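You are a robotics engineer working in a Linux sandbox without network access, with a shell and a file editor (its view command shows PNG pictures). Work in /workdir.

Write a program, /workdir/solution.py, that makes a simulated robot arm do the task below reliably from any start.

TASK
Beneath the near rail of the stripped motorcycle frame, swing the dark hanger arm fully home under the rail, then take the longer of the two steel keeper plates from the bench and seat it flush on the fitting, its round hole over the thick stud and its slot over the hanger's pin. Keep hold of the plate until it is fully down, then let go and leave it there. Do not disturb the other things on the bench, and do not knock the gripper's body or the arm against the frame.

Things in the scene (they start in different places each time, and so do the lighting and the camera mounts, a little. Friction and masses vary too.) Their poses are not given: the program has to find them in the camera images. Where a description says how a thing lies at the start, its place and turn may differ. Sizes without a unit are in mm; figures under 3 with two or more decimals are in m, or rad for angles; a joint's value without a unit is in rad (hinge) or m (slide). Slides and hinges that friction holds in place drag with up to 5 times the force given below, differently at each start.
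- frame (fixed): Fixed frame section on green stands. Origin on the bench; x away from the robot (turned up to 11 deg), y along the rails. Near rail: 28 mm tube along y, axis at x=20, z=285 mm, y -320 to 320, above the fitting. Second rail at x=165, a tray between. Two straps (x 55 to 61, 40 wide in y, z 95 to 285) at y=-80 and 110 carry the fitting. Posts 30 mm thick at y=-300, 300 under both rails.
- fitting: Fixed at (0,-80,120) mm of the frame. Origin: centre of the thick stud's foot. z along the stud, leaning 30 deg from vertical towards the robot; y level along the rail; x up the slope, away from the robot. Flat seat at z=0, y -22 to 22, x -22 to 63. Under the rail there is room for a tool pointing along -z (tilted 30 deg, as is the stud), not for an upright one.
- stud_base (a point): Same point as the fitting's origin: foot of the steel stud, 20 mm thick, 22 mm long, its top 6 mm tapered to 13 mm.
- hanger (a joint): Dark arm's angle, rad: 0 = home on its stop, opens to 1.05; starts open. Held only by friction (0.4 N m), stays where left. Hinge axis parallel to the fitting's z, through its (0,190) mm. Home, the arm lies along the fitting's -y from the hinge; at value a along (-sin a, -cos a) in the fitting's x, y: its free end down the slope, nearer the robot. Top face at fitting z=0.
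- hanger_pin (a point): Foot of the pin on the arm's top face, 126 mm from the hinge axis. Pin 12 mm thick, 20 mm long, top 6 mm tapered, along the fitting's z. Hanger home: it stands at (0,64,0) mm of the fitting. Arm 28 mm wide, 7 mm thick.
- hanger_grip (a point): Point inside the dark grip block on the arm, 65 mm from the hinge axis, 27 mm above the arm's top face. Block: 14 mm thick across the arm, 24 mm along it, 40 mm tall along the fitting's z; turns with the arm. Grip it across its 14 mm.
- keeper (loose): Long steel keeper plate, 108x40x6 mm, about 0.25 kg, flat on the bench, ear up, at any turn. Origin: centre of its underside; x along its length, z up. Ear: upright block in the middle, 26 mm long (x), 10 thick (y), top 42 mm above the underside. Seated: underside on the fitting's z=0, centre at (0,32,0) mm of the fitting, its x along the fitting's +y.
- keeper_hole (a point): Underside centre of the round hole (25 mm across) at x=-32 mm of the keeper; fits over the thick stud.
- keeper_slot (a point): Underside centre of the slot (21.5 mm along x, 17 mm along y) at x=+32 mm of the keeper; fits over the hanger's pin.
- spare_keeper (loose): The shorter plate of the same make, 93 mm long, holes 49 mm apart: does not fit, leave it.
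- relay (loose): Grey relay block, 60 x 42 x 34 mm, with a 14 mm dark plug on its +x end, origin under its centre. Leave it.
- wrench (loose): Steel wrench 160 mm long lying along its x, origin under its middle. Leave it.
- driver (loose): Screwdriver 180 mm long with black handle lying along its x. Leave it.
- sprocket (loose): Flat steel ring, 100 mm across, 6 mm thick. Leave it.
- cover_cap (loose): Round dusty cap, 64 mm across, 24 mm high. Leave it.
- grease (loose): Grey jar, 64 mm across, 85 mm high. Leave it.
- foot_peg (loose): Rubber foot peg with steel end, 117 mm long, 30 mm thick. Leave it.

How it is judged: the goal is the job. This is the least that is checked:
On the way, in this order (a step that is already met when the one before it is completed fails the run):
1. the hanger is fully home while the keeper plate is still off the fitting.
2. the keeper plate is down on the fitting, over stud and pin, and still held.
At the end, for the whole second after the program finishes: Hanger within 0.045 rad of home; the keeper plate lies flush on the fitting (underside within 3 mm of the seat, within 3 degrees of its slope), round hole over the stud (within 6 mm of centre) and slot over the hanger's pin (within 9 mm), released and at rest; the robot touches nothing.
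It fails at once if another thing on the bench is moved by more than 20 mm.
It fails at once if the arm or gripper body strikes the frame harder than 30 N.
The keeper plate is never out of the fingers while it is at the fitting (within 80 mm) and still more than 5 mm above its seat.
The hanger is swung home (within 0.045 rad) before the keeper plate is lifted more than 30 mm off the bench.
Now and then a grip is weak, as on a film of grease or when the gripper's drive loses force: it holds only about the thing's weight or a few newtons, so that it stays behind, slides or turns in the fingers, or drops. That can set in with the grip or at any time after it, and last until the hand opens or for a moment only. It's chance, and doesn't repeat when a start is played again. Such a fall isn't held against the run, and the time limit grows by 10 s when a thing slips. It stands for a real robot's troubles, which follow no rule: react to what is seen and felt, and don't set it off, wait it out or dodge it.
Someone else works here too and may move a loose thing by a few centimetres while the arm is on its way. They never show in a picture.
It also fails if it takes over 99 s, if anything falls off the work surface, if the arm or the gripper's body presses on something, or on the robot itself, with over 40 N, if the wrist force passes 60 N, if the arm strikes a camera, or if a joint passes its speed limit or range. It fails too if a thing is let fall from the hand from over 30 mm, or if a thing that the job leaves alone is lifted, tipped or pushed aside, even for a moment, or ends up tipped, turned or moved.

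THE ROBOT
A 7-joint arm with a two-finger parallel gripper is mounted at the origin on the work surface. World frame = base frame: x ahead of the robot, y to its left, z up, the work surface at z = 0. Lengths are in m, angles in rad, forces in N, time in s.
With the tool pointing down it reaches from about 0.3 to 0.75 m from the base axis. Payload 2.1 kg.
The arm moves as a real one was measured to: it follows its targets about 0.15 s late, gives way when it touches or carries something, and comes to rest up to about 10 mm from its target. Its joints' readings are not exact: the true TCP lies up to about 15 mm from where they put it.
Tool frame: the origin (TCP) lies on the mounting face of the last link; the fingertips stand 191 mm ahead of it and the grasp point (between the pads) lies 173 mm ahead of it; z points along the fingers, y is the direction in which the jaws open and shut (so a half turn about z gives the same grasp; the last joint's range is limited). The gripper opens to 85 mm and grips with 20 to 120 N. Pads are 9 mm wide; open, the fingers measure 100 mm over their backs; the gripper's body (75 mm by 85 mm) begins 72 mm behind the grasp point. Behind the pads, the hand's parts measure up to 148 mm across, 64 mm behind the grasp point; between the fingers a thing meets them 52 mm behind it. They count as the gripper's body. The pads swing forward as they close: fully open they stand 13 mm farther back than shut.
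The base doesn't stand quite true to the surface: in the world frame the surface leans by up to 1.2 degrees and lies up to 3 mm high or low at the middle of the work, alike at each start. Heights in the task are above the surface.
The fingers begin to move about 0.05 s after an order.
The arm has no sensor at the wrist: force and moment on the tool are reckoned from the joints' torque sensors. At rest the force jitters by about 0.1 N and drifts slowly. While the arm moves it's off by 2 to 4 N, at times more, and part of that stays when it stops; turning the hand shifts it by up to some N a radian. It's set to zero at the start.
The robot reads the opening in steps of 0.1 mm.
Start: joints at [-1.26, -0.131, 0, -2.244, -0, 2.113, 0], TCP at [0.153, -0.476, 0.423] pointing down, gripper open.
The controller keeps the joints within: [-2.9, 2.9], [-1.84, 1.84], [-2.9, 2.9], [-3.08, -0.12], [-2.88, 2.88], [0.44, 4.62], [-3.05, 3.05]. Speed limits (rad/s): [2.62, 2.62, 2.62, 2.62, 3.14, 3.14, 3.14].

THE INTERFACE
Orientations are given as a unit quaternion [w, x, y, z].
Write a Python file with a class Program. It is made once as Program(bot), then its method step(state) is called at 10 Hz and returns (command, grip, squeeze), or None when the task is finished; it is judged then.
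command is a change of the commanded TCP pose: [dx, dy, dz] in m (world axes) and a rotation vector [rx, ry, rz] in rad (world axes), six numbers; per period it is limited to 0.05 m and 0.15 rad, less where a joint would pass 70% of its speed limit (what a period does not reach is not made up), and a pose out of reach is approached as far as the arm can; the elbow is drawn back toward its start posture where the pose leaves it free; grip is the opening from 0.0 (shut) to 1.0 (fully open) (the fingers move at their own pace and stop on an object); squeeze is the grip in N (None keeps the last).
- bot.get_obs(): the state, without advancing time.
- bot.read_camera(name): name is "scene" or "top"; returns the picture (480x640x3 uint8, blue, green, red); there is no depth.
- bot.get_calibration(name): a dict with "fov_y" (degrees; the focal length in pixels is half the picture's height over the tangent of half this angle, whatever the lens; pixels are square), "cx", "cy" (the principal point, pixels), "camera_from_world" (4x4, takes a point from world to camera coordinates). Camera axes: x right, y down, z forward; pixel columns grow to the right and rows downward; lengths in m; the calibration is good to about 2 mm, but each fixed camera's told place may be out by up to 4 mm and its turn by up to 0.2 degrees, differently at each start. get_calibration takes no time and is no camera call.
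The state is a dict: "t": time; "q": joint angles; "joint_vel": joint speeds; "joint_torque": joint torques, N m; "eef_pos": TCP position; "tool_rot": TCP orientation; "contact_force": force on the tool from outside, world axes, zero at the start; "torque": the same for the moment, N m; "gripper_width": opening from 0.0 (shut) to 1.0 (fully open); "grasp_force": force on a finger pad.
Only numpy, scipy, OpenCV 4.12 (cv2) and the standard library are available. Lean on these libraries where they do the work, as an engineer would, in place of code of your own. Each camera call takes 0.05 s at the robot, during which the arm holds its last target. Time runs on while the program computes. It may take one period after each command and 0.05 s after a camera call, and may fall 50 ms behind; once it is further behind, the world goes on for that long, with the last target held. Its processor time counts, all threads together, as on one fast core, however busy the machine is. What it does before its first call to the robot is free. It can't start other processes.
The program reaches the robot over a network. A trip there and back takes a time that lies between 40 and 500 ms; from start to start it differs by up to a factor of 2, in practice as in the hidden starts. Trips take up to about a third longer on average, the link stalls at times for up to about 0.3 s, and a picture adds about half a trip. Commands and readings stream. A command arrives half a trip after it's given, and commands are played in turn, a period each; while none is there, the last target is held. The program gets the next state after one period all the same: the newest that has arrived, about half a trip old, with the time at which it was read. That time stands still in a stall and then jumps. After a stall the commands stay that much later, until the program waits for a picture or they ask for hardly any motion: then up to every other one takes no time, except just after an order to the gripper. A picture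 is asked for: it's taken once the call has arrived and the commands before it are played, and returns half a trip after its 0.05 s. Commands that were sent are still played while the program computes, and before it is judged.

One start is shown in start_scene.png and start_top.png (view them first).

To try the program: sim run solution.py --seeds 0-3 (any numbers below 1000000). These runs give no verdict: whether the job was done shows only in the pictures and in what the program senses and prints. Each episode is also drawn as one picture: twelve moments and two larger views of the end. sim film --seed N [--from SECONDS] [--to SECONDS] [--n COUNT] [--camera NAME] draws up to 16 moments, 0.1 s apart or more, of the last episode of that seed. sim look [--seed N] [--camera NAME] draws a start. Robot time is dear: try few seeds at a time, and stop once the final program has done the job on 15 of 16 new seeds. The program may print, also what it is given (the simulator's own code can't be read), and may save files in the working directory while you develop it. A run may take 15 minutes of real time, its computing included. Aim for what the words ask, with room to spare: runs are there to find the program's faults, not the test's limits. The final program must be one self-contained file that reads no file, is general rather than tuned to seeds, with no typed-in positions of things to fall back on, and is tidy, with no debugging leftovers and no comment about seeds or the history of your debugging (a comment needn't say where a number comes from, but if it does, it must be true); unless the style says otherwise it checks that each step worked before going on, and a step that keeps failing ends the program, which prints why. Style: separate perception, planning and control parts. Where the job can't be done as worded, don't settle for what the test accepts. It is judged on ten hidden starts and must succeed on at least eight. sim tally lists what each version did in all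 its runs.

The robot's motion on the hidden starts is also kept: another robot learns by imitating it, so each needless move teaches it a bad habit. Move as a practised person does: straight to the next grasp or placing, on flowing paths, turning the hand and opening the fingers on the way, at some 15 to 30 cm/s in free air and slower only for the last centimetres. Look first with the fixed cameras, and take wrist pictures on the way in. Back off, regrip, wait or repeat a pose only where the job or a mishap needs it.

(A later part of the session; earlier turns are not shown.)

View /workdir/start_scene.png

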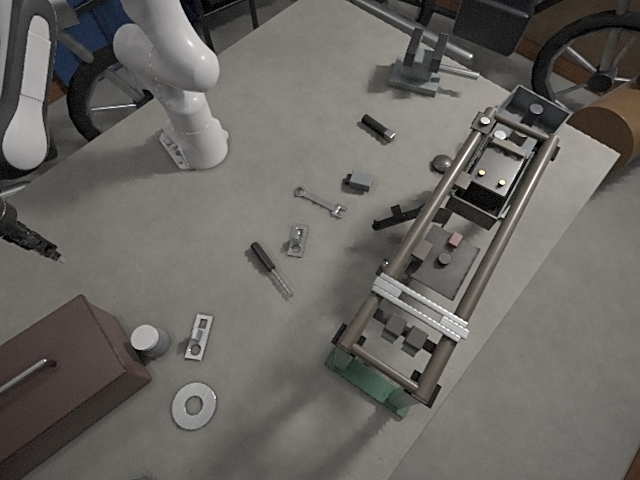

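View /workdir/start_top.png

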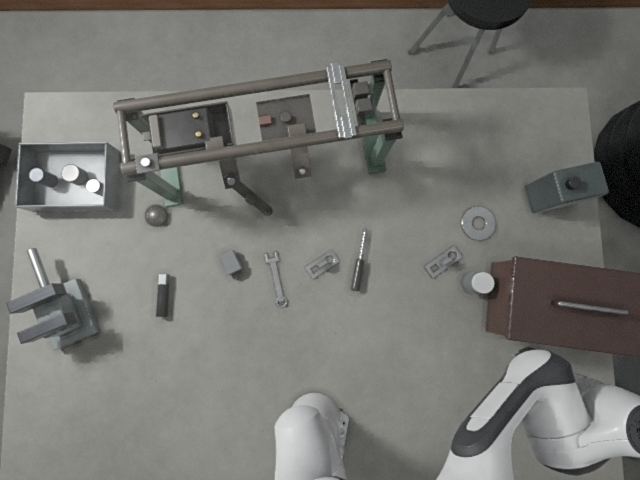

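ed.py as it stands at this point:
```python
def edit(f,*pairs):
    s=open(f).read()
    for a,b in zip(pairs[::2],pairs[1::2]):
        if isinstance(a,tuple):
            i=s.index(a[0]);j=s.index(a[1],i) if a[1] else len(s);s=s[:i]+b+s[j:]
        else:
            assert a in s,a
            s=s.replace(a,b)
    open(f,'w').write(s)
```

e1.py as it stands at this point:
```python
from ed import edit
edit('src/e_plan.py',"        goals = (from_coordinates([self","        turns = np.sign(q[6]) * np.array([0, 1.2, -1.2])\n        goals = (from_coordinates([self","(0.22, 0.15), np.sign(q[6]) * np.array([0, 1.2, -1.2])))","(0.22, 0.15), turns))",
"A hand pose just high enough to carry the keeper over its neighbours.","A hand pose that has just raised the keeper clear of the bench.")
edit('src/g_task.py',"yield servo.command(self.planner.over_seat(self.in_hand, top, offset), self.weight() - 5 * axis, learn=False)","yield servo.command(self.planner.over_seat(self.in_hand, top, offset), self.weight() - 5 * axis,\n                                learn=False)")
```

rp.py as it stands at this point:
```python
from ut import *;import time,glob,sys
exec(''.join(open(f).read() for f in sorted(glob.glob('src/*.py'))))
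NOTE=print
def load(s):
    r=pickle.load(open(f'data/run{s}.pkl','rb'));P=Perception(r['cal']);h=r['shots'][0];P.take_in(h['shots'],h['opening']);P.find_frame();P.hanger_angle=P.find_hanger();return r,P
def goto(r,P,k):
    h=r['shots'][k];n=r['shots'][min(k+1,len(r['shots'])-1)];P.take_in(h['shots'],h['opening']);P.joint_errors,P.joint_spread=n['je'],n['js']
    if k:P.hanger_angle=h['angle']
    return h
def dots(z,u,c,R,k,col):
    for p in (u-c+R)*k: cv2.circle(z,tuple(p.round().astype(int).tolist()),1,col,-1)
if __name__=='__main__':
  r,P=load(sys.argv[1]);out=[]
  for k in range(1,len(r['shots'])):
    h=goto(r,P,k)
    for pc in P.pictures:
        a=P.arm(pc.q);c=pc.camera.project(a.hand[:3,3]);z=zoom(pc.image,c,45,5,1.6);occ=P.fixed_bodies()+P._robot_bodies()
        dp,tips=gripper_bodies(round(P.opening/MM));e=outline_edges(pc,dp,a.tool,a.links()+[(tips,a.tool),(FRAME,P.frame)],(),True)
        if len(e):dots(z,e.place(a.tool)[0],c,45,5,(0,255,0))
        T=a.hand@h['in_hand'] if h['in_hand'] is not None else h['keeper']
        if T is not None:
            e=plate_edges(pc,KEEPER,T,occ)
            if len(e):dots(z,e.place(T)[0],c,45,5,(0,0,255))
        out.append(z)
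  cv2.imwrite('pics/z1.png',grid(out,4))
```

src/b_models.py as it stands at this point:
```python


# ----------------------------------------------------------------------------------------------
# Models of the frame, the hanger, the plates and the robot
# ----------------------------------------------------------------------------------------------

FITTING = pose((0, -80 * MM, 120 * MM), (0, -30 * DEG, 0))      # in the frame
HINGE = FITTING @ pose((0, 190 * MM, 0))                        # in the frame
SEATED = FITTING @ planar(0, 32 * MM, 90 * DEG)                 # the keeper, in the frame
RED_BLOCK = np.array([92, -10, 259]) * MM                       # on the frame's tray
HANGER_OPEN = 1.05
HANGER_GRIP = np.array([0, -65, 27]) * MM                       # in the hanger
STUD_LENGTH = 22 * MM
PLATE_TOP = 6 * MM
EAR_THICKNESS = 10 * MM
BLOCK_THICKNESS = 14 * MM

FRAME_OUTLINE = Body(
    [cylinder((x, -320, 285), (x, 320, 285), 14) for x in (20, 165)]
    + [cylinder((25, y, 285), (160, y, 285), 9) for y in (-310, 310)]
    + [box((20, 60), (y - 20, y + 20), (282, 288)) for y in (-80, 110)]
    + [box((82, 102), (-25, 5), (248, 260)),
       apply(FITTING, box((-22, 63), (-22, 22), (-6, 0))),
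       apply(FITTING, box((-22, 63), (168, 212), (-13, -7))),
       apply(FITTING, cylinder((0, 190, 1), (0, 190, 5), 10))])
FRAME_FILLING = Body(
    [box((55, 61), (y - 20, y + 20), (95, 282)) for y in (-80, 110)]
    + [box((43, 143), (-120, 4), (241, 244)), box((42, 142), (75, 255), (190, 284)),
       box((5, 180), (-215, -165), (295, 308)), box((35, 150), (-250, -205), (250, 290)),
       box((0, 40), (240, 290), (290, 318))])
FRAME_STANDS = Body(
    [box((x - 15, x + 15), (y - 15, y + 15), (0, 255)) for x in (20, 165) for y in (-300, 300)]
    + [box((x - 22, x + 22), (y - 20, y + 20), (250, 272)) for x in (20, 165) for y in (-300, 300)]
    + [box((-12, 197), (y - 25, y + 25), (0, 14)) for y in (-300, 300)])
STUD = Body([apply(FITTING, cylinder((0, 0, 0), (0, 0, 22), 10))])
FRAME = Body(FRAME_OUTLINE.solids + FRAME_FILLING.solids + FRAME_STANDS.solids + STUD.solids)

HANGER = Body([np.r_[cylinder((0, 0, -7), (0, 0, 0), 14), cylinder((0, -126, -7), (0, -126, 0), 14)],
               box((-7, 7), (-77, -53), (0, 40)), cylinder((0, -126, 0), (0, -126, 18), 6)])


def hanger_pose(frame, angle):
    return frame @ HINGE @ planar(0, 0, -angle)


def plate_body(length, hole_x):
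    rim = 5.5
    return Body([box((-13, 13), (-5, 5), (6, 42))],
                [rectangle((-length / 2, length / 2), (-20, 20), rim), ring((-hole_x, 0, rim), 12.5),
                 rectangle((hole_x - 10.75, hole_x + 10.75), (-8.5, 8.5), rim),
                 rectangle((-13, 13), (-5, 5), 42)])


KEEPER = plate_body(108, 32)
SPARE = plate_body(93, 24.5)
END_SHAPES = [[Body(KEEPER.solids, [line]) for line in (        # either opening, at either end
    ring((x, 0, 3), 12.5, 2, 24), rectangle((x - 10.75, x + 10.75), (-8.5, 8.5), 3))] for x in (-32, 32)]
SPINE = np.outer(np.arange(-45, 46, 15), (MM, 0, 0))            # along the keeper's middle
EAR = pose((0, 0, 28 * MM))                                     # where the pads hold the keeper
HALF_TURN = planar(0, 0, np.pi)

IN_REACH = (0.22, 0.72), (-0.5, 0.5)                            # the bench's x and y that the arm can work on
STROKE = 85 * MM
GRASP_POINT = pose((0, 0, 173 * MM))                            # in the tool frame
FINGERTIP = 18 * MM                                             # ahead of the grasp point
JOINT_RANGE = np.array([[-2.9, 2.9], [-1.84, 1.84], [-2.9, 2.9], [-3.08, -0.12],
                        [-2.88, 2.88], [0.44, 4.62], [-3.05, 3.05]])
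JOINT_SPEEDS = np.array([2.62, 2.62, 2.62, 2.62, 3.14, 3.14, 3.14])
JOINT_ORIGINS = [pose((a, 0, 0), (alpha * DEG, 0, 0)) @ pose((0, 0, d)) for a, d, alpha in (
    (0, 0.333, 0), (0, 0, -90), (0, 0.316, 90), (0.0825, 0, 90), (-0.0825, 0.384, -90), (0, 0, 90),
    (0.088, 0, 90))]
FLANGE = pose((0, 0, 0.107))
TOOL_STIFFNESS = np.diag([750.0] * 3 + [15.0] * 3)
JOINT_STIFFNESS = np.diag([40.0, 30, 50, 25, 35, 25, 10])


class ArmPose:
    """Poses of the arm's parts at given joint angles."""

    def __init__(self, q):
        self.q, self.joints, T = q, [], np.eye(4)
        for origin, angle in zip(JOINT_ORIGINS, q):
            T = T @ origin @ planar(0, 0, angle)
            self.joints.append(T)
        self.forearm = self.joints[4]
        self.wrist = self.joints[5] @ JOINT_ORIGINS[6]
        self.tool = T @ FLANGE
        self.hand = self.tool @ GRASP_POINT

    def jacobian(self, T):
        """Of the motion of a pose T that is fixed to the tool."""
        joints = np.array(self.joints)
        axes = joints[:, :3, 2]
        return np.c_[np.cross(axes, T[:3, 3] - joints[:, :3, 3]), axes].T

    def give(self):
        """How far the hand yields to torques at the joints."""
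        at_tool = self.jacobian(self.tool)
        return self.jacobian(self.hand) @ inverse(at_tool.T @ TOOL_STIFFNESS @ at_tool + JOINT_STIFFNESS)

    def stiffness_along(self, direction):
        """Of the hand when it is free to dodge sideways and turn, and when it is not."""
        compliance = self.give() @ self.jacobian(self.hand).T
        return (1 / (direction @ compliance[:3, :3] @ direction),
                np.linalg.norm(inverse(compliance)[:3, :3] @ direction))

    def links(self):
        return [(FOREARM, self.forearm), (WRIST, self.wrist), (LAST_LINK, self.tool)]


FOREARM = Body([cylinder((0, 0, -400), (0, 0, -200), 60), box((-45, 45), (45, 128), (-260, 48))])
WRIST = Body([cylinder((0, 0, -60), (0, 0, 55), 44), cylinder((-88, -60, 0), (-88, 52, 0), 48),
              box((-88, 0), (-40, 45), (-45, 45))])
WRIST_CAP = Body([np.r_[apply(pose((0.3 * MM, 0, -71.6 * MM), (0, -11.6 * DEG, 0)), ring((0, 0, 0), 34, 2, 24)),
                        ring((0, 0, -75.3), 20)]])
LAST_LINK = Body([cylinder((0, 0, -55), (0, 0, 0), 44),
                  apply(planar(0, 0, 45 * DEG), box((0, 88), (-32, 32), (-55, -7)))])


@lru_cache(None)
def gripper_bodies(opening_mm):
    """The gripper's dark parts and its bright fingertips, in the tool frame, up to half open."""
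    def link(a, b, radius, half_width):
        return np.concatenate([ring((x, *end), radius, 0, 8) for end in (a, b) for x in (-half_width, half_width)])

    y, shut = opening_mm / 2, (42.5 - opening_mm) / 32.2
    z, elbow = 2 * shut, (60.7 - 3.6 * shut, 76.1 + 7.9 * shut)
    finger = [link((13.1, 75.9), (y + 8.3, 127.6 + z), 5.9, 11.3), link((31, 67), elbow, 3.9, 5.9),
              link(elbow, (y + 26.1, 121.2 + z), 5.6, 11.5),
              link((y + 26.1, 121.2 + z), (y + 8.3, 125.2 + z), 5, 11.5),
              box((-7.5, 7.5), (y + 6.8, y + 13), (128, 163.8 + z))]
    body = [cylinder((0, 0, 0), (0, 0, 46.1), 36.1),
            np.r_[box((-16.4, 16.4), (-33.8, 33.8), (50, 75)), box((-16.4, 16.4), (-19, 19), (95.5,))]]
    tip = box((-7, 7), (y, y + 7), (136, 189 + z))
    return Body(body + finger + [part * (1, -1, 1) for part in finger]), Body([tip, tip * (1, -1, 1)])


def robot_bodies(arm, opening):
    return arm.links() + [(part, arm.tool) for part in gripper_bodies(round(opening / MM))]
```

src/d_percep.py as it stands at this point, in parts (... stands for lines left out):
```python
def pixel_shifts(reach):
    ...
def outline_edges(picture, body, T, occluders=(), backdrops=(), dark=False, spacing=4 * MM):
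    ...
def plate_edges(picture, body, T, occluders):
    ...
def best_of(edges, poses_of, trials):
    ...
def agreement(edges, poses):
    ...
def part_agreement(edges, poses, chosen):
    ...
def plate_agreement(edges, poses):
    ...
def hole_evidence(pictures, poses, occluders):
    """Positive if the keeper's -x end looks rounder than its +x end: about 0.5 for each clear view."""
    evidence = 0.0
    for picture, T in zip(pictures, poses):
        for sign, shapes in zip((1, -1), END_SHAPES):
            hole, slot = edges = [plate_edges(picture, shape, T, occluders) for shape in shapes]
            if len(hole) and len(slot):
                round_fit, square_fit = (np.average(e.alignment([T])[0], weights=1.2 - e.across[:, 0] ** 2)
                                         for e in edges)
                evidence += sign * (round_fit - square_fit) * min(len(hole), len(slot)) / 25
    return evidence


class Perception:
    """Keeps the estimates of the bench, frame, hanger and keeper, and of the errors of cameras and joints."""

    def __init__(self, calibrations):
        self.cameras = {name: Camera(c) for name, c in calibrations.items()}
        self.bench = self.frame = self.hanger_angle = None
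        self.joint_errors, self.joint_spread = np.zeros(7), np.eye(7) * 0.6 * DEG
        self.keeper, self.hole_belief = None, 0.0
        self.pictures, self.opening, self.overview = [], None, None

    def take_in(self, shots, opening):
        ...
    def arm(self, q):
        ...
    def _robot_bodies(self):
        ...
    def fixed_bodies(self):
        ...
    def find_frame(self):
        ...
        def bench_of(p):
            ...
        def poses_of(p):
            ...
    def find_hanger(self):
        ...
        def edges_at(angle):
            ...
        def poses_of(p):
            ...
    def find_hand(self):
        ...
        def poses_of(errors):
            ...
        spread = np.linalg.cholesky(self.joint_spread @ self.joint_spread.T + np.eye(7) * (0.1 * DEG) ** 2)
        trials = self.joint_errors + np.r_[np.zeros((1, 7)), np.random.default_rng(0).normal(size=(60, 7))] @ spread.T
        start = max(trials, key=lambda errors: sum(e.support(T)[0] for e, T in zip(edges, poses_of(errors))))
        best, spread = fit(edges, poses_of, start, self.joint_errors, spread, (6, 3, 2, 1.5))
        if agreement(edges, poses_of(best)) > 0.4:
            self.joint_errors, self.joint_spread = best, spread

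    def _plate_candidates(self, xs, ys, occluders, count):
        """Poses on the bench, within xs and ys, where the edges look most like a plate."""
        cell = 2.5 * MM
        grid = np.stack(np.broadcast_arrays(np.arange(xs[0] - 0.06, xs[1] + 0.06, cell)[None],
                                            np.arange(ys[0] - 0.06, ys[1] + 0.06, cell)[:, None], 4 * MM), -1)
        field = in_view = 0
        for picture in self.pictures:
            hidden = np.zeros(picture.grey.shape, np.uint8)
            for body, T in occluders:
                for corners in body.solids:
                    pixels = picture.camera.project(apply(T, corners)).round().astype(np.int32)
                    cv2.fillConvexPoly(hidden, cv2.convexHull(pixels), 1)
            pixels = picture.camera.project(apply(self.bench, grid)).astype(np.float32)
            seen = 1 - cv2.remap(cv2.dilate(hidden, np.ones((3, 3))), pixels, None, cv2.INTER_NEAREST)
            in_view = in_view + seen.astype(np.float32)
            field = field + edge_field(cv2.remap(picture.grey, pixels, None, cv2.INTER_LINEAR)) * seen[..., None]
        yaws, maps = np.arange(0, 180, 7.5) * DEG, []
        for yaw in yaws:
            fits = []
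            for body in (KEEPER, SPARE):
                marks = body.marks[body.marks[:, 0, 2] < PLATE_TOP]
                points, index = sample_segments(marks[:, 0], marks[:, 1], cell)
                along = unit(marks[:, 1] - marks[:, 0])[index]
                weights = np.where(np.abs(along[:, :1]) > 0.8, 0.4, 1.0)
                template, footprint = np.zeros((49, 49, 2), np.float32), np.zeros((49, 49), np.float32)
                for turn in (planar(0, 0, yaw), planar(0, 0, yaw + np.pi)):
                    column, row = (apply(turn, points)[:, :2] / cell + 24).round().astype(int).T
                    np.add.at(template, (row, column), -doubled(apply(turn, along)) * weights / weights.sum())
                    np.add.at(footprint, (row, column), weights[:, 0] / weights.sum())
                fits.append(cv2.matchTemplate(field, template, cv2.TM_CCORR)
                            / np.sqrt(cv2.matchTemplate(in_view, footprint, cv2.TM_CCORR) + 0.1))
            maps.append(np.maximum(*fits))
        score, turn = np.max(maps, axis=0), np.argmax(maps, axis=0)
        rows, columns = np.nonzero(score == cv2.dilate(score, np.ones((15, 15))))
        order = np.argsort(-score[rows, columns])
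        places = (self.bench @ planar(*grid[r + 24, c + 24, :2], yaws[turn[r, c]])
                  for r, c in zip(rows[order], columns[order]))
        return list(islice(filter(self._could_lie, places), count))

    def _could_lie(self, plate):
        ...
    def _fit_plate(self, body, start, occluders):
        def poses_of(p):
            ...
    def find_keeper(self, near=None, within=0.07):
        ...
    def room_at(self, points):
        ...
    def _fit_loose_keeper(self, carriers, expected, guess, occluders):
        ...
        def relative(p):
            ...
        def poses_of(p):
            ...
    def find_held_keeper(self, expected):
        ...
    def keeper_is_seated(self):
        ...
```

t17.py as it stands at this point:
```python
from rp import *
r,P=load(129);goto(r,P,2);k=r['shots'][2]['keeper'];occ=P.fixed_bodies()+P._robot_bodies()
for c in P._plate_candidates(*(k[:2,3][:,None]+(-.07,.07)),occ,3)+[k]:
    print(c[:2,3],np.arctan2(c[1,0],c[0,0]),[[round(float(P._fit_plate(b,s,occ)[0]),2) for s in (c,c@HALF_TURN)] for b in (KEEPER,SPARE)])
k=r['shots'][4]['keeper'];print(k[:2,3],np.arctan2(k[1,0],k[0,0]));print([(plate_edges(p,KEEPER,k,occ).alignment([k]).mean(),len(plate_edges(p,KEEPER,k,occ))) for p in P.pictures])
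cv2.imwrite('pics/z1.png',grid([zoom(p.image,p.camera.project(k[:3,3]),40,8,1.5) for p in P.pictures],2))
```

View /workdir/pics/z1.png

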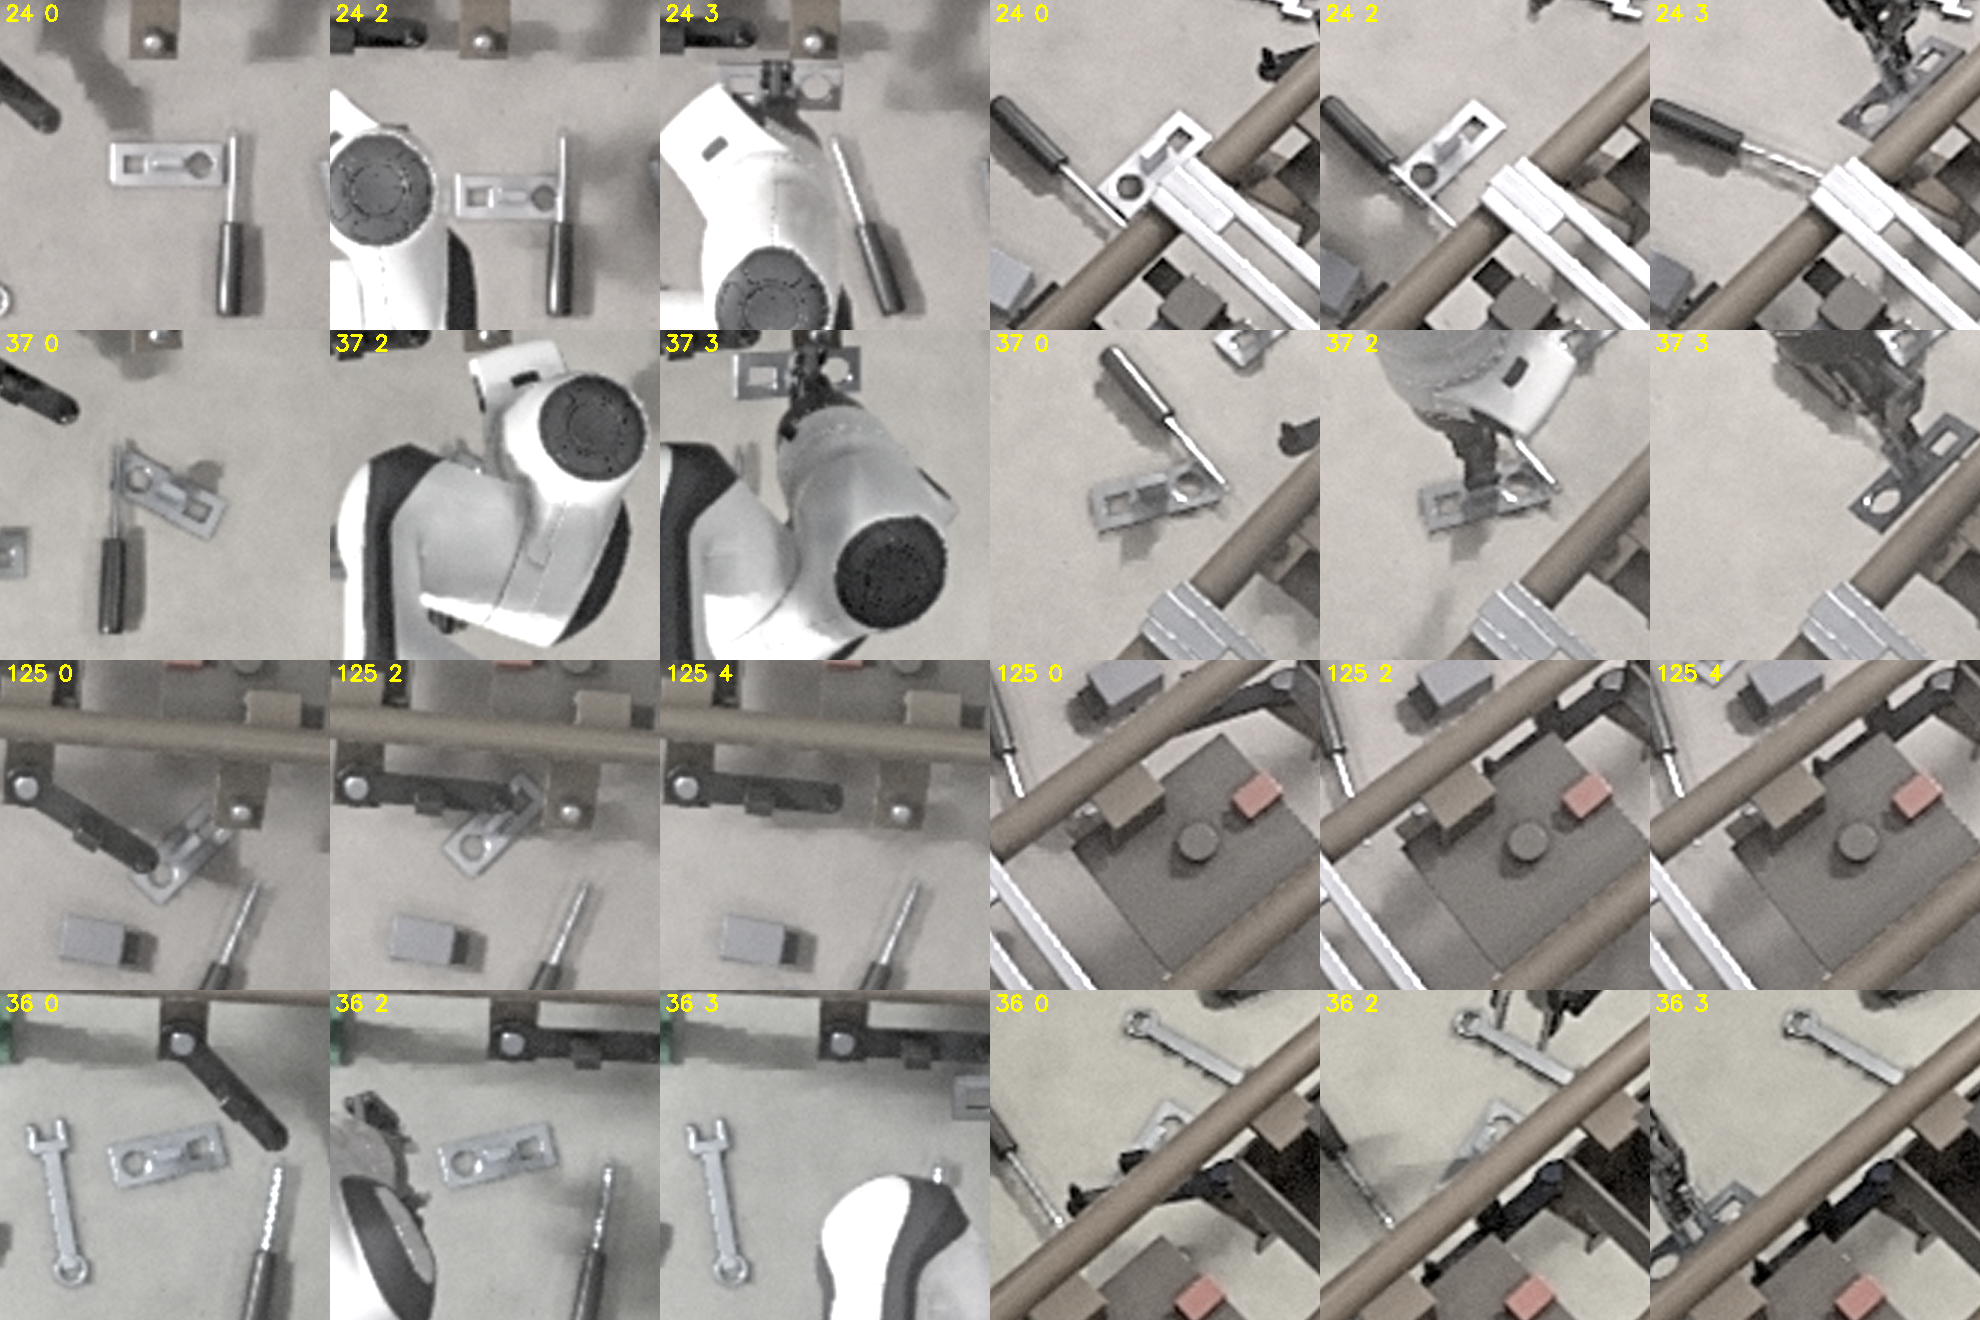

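```bash
cd /workdir && cat > e1.py <<'E'
from ed import edit
edit('src/b_models.py',"HALF_TURN = planar(0, 0, np.pi)\n","""HALF_TURN = planar(0, 0, np.pi)

# The screwdriver, from the middle of its handle. Its shaft stands high enough for a plate to lie under it.
DRIVER = Body([cylinder((-44, 0, 12), (44, 0, 12), 12), cylinder((44, 0, 12), (136, 0, 12), 4)])
DRIVER_AXIS = np.outer(np.arange(-36, 137, 4), (MM, 0, 0))
DRIVER_RADII = np.where(DRIVER_AXIS[:, 0] < 40 * MM, 12 * MM, 4 * MM)
SHAFT_TOP = 16 * MM
""")
edit('src/d_percep.py',"self.bench = self.frame = self.hanger_angle = None","self.bench = self.frame = self.hanger_angle = self.driver = None",
"the bench, frame, hanger and keeper, and of the errors of cameras and joints.","the bench and the things on it, and of the errors of cameras and joints.",
"    def _plate_candidates(",'''    def find_driver(self):
        """Find the screwdriver as a dark bar with a thin shaft, if it shows."""
        cell, top = 4 * MM, self.pictures[0]
        xs, ys = (np.arange(*span, cell) for span in IN_REACH)
        grid = np.stack(np.broadcast_arrays(xs[None], ys[:, None], 12 * MM), -1)
        pixels = top.camera.project(apply(self.bench, grid)).astype(np.float32)
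        shade = np.log(cv2.remap(top.grey, pixels, None, cv2.INTER_LINEAR) + 1)
        offsets = np.stack(np.broadcast_arrays(np.arange(-12, 13)[None], np.arange(-12, 13)[:, None], 0), -1) * cell
        yaws, darkness = np.arange(0, 180, 7.5) * DEG, []
        for yaw in yaws:
            along, across, _ = np.moveaxis(apply(planar(0, 0, -yaw), offsets), -1, 0)
            bands = [(abs(along) < 42 * MM) & (abs(across - side) < 9 * MM) for side in (0, -26 * MM, 26 * MM)]
            bar, *sides = (cv2.filter2D(shade, -1, band / band.sum()) for band in bands)
            darkness.append(np.minimum(*sides) - bar)
        score, turn = np.max(darkness, axis=0), np.argmax(darkness, axis=0)
        score *= apply(inverse(self.frame), grid)[..., 0] < 0
        rows, columns = np.nonzero(score == cv2.dilate(score, np.ones((15, 15))))
        occluders, best_score = self.fixed_bodies() + self._robot_bodies(), 0.25
        for k, flip in product(np.argsort(-score[rows, columns])[:4], (0, np.pi)):
            start = self.bench @ planar(*grid[rows[k], columns[k], :2], yaws[turn[rows[k], columns[k]]] + flip)
            edges = [outline_edges(p, DRIVER, start, occluders) for p in self.pictures]

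            def poses_of(p):
                return [start @ planar(*p)] * 2

            trials = list(product((-4 * MM, 0, 4 * MM), np.arange(-4, 5, 2) * MM, np.arange(-6, 7, 1.5) * DEG))
            first, _ = best_of(edges, poses_of, trials)
            poses = poses_of(fit(edges, poses_of, first, first, [3 * MM, 2 * MM, 1.5 * DEG], (1.5, 1.2))[0])
            weaker = min(part_agreement(edges, poses, lambda x, y, z: x < 44 * MM),
                         part_agreement(edges, poses, lambda x, y, z: x > 50 * MM))
            NOTE('driver', float(weaker), start[:2, 3])
            if weaker > best_score:
                best_score, self.driver = weaker, poses[0]

    def _plate_candidates(''')
E
python3 e1.py; cat > t23.py <<'E'
from rp import *
import rp
from multiprocessing import Pool
def one(a):
    sc=[];rp.NOTE=lambda *x:sc.append(round(x[1],2))
    if a<0:d=L(-a);P=Perception({c:d[c+'_cal'] for c in('top','scene')});P.take_in({c:(d[c][0],d['obs']['q']) for c in('top','scene')},.036);P.find_frame();P.hanger_angle=P.find_hanger()
    else:r,P=load(a)
    t=time.process_time();P.find_driver();t=time.process_time()-t;p=P.pictures[0]
    if P.driver is None:return f'{a} NONE {sc}',np.zeros((400,400,3),np.uint8)[:,100:300]
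    c=p.camera.project(apply(P.driver,[.045,0,0]));z=zoom(p.image,c,50,4,1.4);dots(z,outline_edges(p,DRIVER,P.driver).place(P.driver)[0][::2],c,50,4,(0,0,255))
    return f'{a} {sorted(sc)[::-1][:3]} {t:.2f} {P.driver[:2,3].round(2)}',z[:,100:300]
R=Pool(4).map(one,[0,4,7,8,9,108,125,129,*range(20,40),-1,-2,-3,-5,-6,-10,-11,-115])
for l,z in R:print(l)
cv2.imwrite('pics/z1.png',grid([z for l,z in R],9))
E
OMP_NUM_THREADS=1 python3 t23.py
```

View /workdir/pics/z1.png

```text
0 [0.4, 0.27, 0.18] 0.20 [ 0.37 -0.1 ]
4 [0.46, 0.11, 0.08] 0.20 [ 0.4  -0.11]
7 [0.48, 0.13, 0.09] 0.20 [ 0.29 -0.08]
8 [0.39, 0.19, 0.02] 0.20 [ 0.33 -0.16]
9 [0.44, 0.17, 0.15] 0.20 [ 0.37 -0.12]
108 [0.35, 0.28, 0.06] 0.20 [ 0.3  -0.13]
125 [0.52, 0.18, 0.1] 0.20 [ 0.36 -0.14]
129 [0.41, 0.04, 0.0] 0.20 [ 0.35 -0.16]
20 [0.37, 0.07, 0.0] 0.20 [ 0.37 -0.15]
21 [0.57, 0.28, 0.05] 0.20 [ 0.39 -0.09]
22 [0.69, 0.28, 0.15] 0.20 [ 0.29 -0.1 ]
23 [0.61, 0.23, 0.17] 0.20 [ 0.34 -0.1 ]
24 [0.45, 0.17, 0.07] 0.20 [ 0.38 -0.12]
25 NONE [0.22, 0.08, 0.03, 0.05, 0.1, 0.14, 0.0, 0.18]
26 [0.46, 0.16, 0.08] 0.21 [ 0.33 -0.13]
27 [0.4, 0.16, 0.14] 0.20 [ 0.31 -0.15]
28 [0.43, 0.2, 0.04] 0.20 [ 0.37 -0.12]
29 [0.41, 0.25, 0.1] 0.20 [ 0.33 -0.1 ]
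30 [0.63, 0.03, 0.02] 0.20 [ 0.33 -0.11]
31 [0.41, 0.03, 0.02] 0.20 [ 0.33 -0.14]
32 [0.59, 0.24, 0.12] 0.20 [ 0.31 -0.15]
33 [0.51, 0.32, 0.13] 0.20 [ 0.33 -0.16]
34 [0.49, 0.2, 0.13] 0.20 [ 0.4  -0.11]
35 [0.51, 0.16, 0.14] 0.20 [ 0.32 -0.15]
36 [0.39, 0.24, 0.14] 0.20 [ 0.32 -0.1 ]
37 [0.6, 0.14, 0.07] 0.20 [ 0.39 -0.11]
38 [0.45, 0.19, 0.16] 0.20 [ 0.36 -0.1 ]
39 NONE [0.02, -0.03, -0.01, -0.0, 0.08, 0.02, 0.2, 0.09]
-1 [0.42, 0.05, 0.03] 0.20 [ 0.39 -0.1 ]
-2 [0.38, 0.26, 0.15] 0.20 [ 0.37 -0.13]
-3 [0.5, 0.18, 0.09] 0.20 [ 0.37 -0.14]
-5 [0.53, 0.23, 0.06] 0.19 [ 0.37 -0.09]
-6 [0.49, 0.25, 0.1] 0.20 [ 0.3  -0.02]
-10 [0.47, 0.16, 0.07] 0.20 [ 0.33 -0.09]
-11 [0.49, 0.16, 0.14] 0.20 [ 0.32 -0.16]
-115 [0.5, 0.19, 0.12] 0.20 [ 0.34 -0.11]
```

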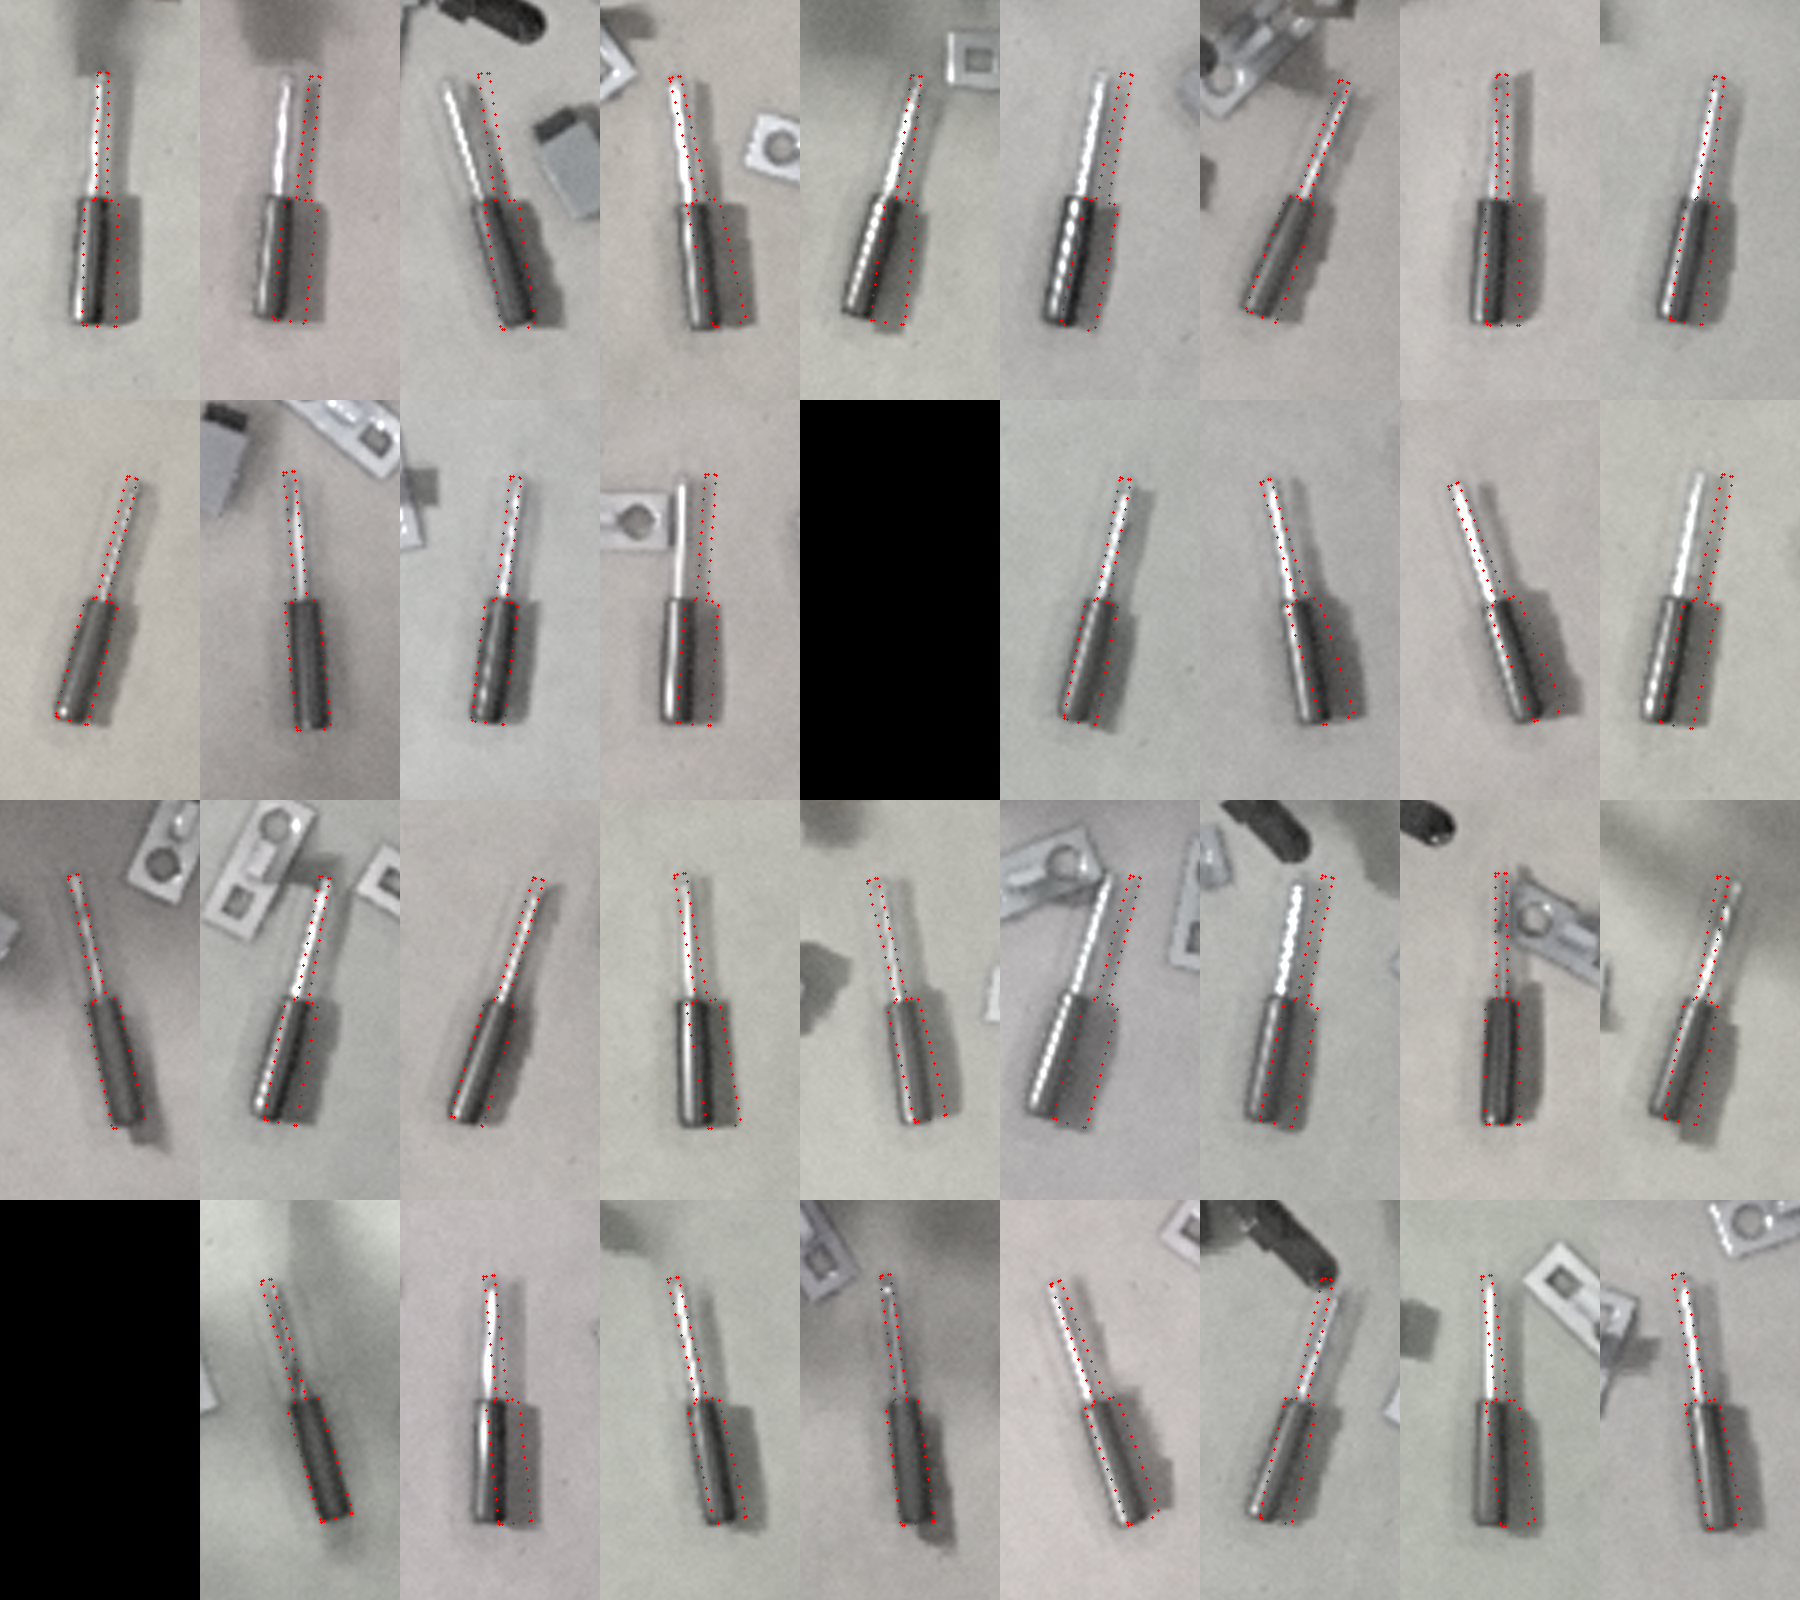

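```bash
cd /workdir && cat > e1.py <<'E'
from ed import edit
edit('src/d_percep.py',("        occluders, best_score = self.fixed_bodies() + self._robot_bodies(), 0.25","    def _plate_candidates("),'''        occluders, best_score = self.fixed_bodies() + self._robot_bodies(), 0.3
        coarse = list(product([0], np.arange(-20, 21, 2) * MM, np.arange(-12, 13, 2) * DEG))    # wide, for the shadow
        fine = list(product(np.arange(-9, 10, 3) * MM, (-MM, 0, MM), (-DEG, 0, DEG)))
        for k, flip in product(np.argsort(-score[rows, columns])[:3], (0, np.pi)):
            start = self.bench @ planar(*grid[rows[k], columns[k], :2], yaws[turn[rows[k], columns[k]]] + flip)
            edges = [outline_edges(p, DRIVER, start, occluders) for p in self.pictures]

            def poses_of(p):
                return [start @ planar(*p)] * 2

            poses = poses_of(best_of(edges, poses_of, best_of(edges, poses_of, coarse)[0] + fine)[0])
            weaker = min(part_agreement(edges, poses, lambda x, y, z: x < 44 * MM),
                         part_agreement(edges, poses, lambda x, y, z: x > 50 * MM))
            NOTE('driver', float(weaker), start[:2, 3])
            if weaker > best_score:
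                best_score, self.driver = weaker, poses[0]

''')
E
python3 e1.py; OMP_NUM_THREADS=1 python3 t23.py
```

View /workdir/pics/z1.png

```text
0 [0.7, 0.23, 0.07] 0.18 [ 0.37 -0.09]
4 NONE [0.06, 0.05, 0.27, 0.13, 0.05, 0.26]
7 [0.6, 0.21, 0.14] 0.18 [ 0.29 -0.07]
8 NONE [0.09, 0.08, 0.01, 0.05, 0.24, 0.06]
9 NONE [0.13, -0.02, -0.04, 0.07, 0.15, 0.15]
108 [0.63, 0.19, 0.06] 0.18 [ 0.3  -0.12]
125 [0.51, 0.22, 0.14] 0.18 [ 0.36 -0.14]
129 [0.62, 0.29, 0.12] 0.18 [ 0.35 -0.15]
20 [0.71, 0.12, 0.01] 0.19 [ 0.37 -0.14]
21 [0.31, 0.22, 0.14] 0.19 [ 0.37 -0.5 ]
22 [0.69, 0.2, 0.13] 0.19 [ 0.29 -0.1 ]
23 [0.61, 0.3, 0.16] 0.19 [ 0.34 -0.1 ]
24 [0.74, 0.21, 0.08] 0.18 [ 0.38 -0.1 ]
25 NONE [0.25, 0.02, 0.07, 0.06, 0.18, 0.25]
26 [0.65, 0.13, 0.11] 0.18 [ 0.33 -0.13]
27 [0.67, 0.26, 0.03] 0.18 [ 0.31 -0.14]
28 [0.31, 0.2, 0.12] 0.18 [0.6  0.04]
29 [0.67, 0.28, 0.09] 0.18 [ 0.33 -0.08]
30 [0.62, 0.11, 0.04] 0.19 [ 0.33 -0.11]
31 [0.67, 0.21, 0.17] 0.19 [ 0.33 -0.13]
32 NONE [0.26, 0.14, 0.26, 0.12, 0.1, 0.0]
33 [0.68, 0.3, 0.14] 0.19 [ 0.33 -0.15]
34 NONE [0.23, 0.14, 0.24, -0.02, 0.2, 0.17]
35 NONE [0.05, 0.1, 0.13, 0.18, -0.04, 0.12]
36 [0.31, 0.15, 0.14] 0.18 [ 0.35 -0.5 ]
37 [0.62, 0.23, 0.21] 0.18 [ 0.39 -0.11]
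38 [0.57, 0.2, 0.2] 0.18 [ 0.36 -0.09]
39 NONE [-0.04, -0.01, -0.01, -0.01, 0.21, 0.07]
-1 [0.44, 0.24, 0.17] 0.18 [ 0.39 -0.1 ]
-2 [0.64, 0.25, 0.07] 0.18 [ 0.37 -0.11]
-3 NONE [0.06, 0.02, 0.16, 0.11, 0.2, 0.08]
-5 [0.53, 0.09, 0.01] 0.18 [ 0.37 -0.09]
-6 [0.63, 0.16, 0.13] 0.18 [ 0.3  -0.01]
-10 [0.59, 0.15, 0.14] 0.19 [ 0.33 -0.08]
-11 [0.7, 0.35, 0.23] 0.19 [ 0.32 -0.15]
-115 [0.55, 0.31, 0.28] 0.19 [ 0.34 -0.11]
```

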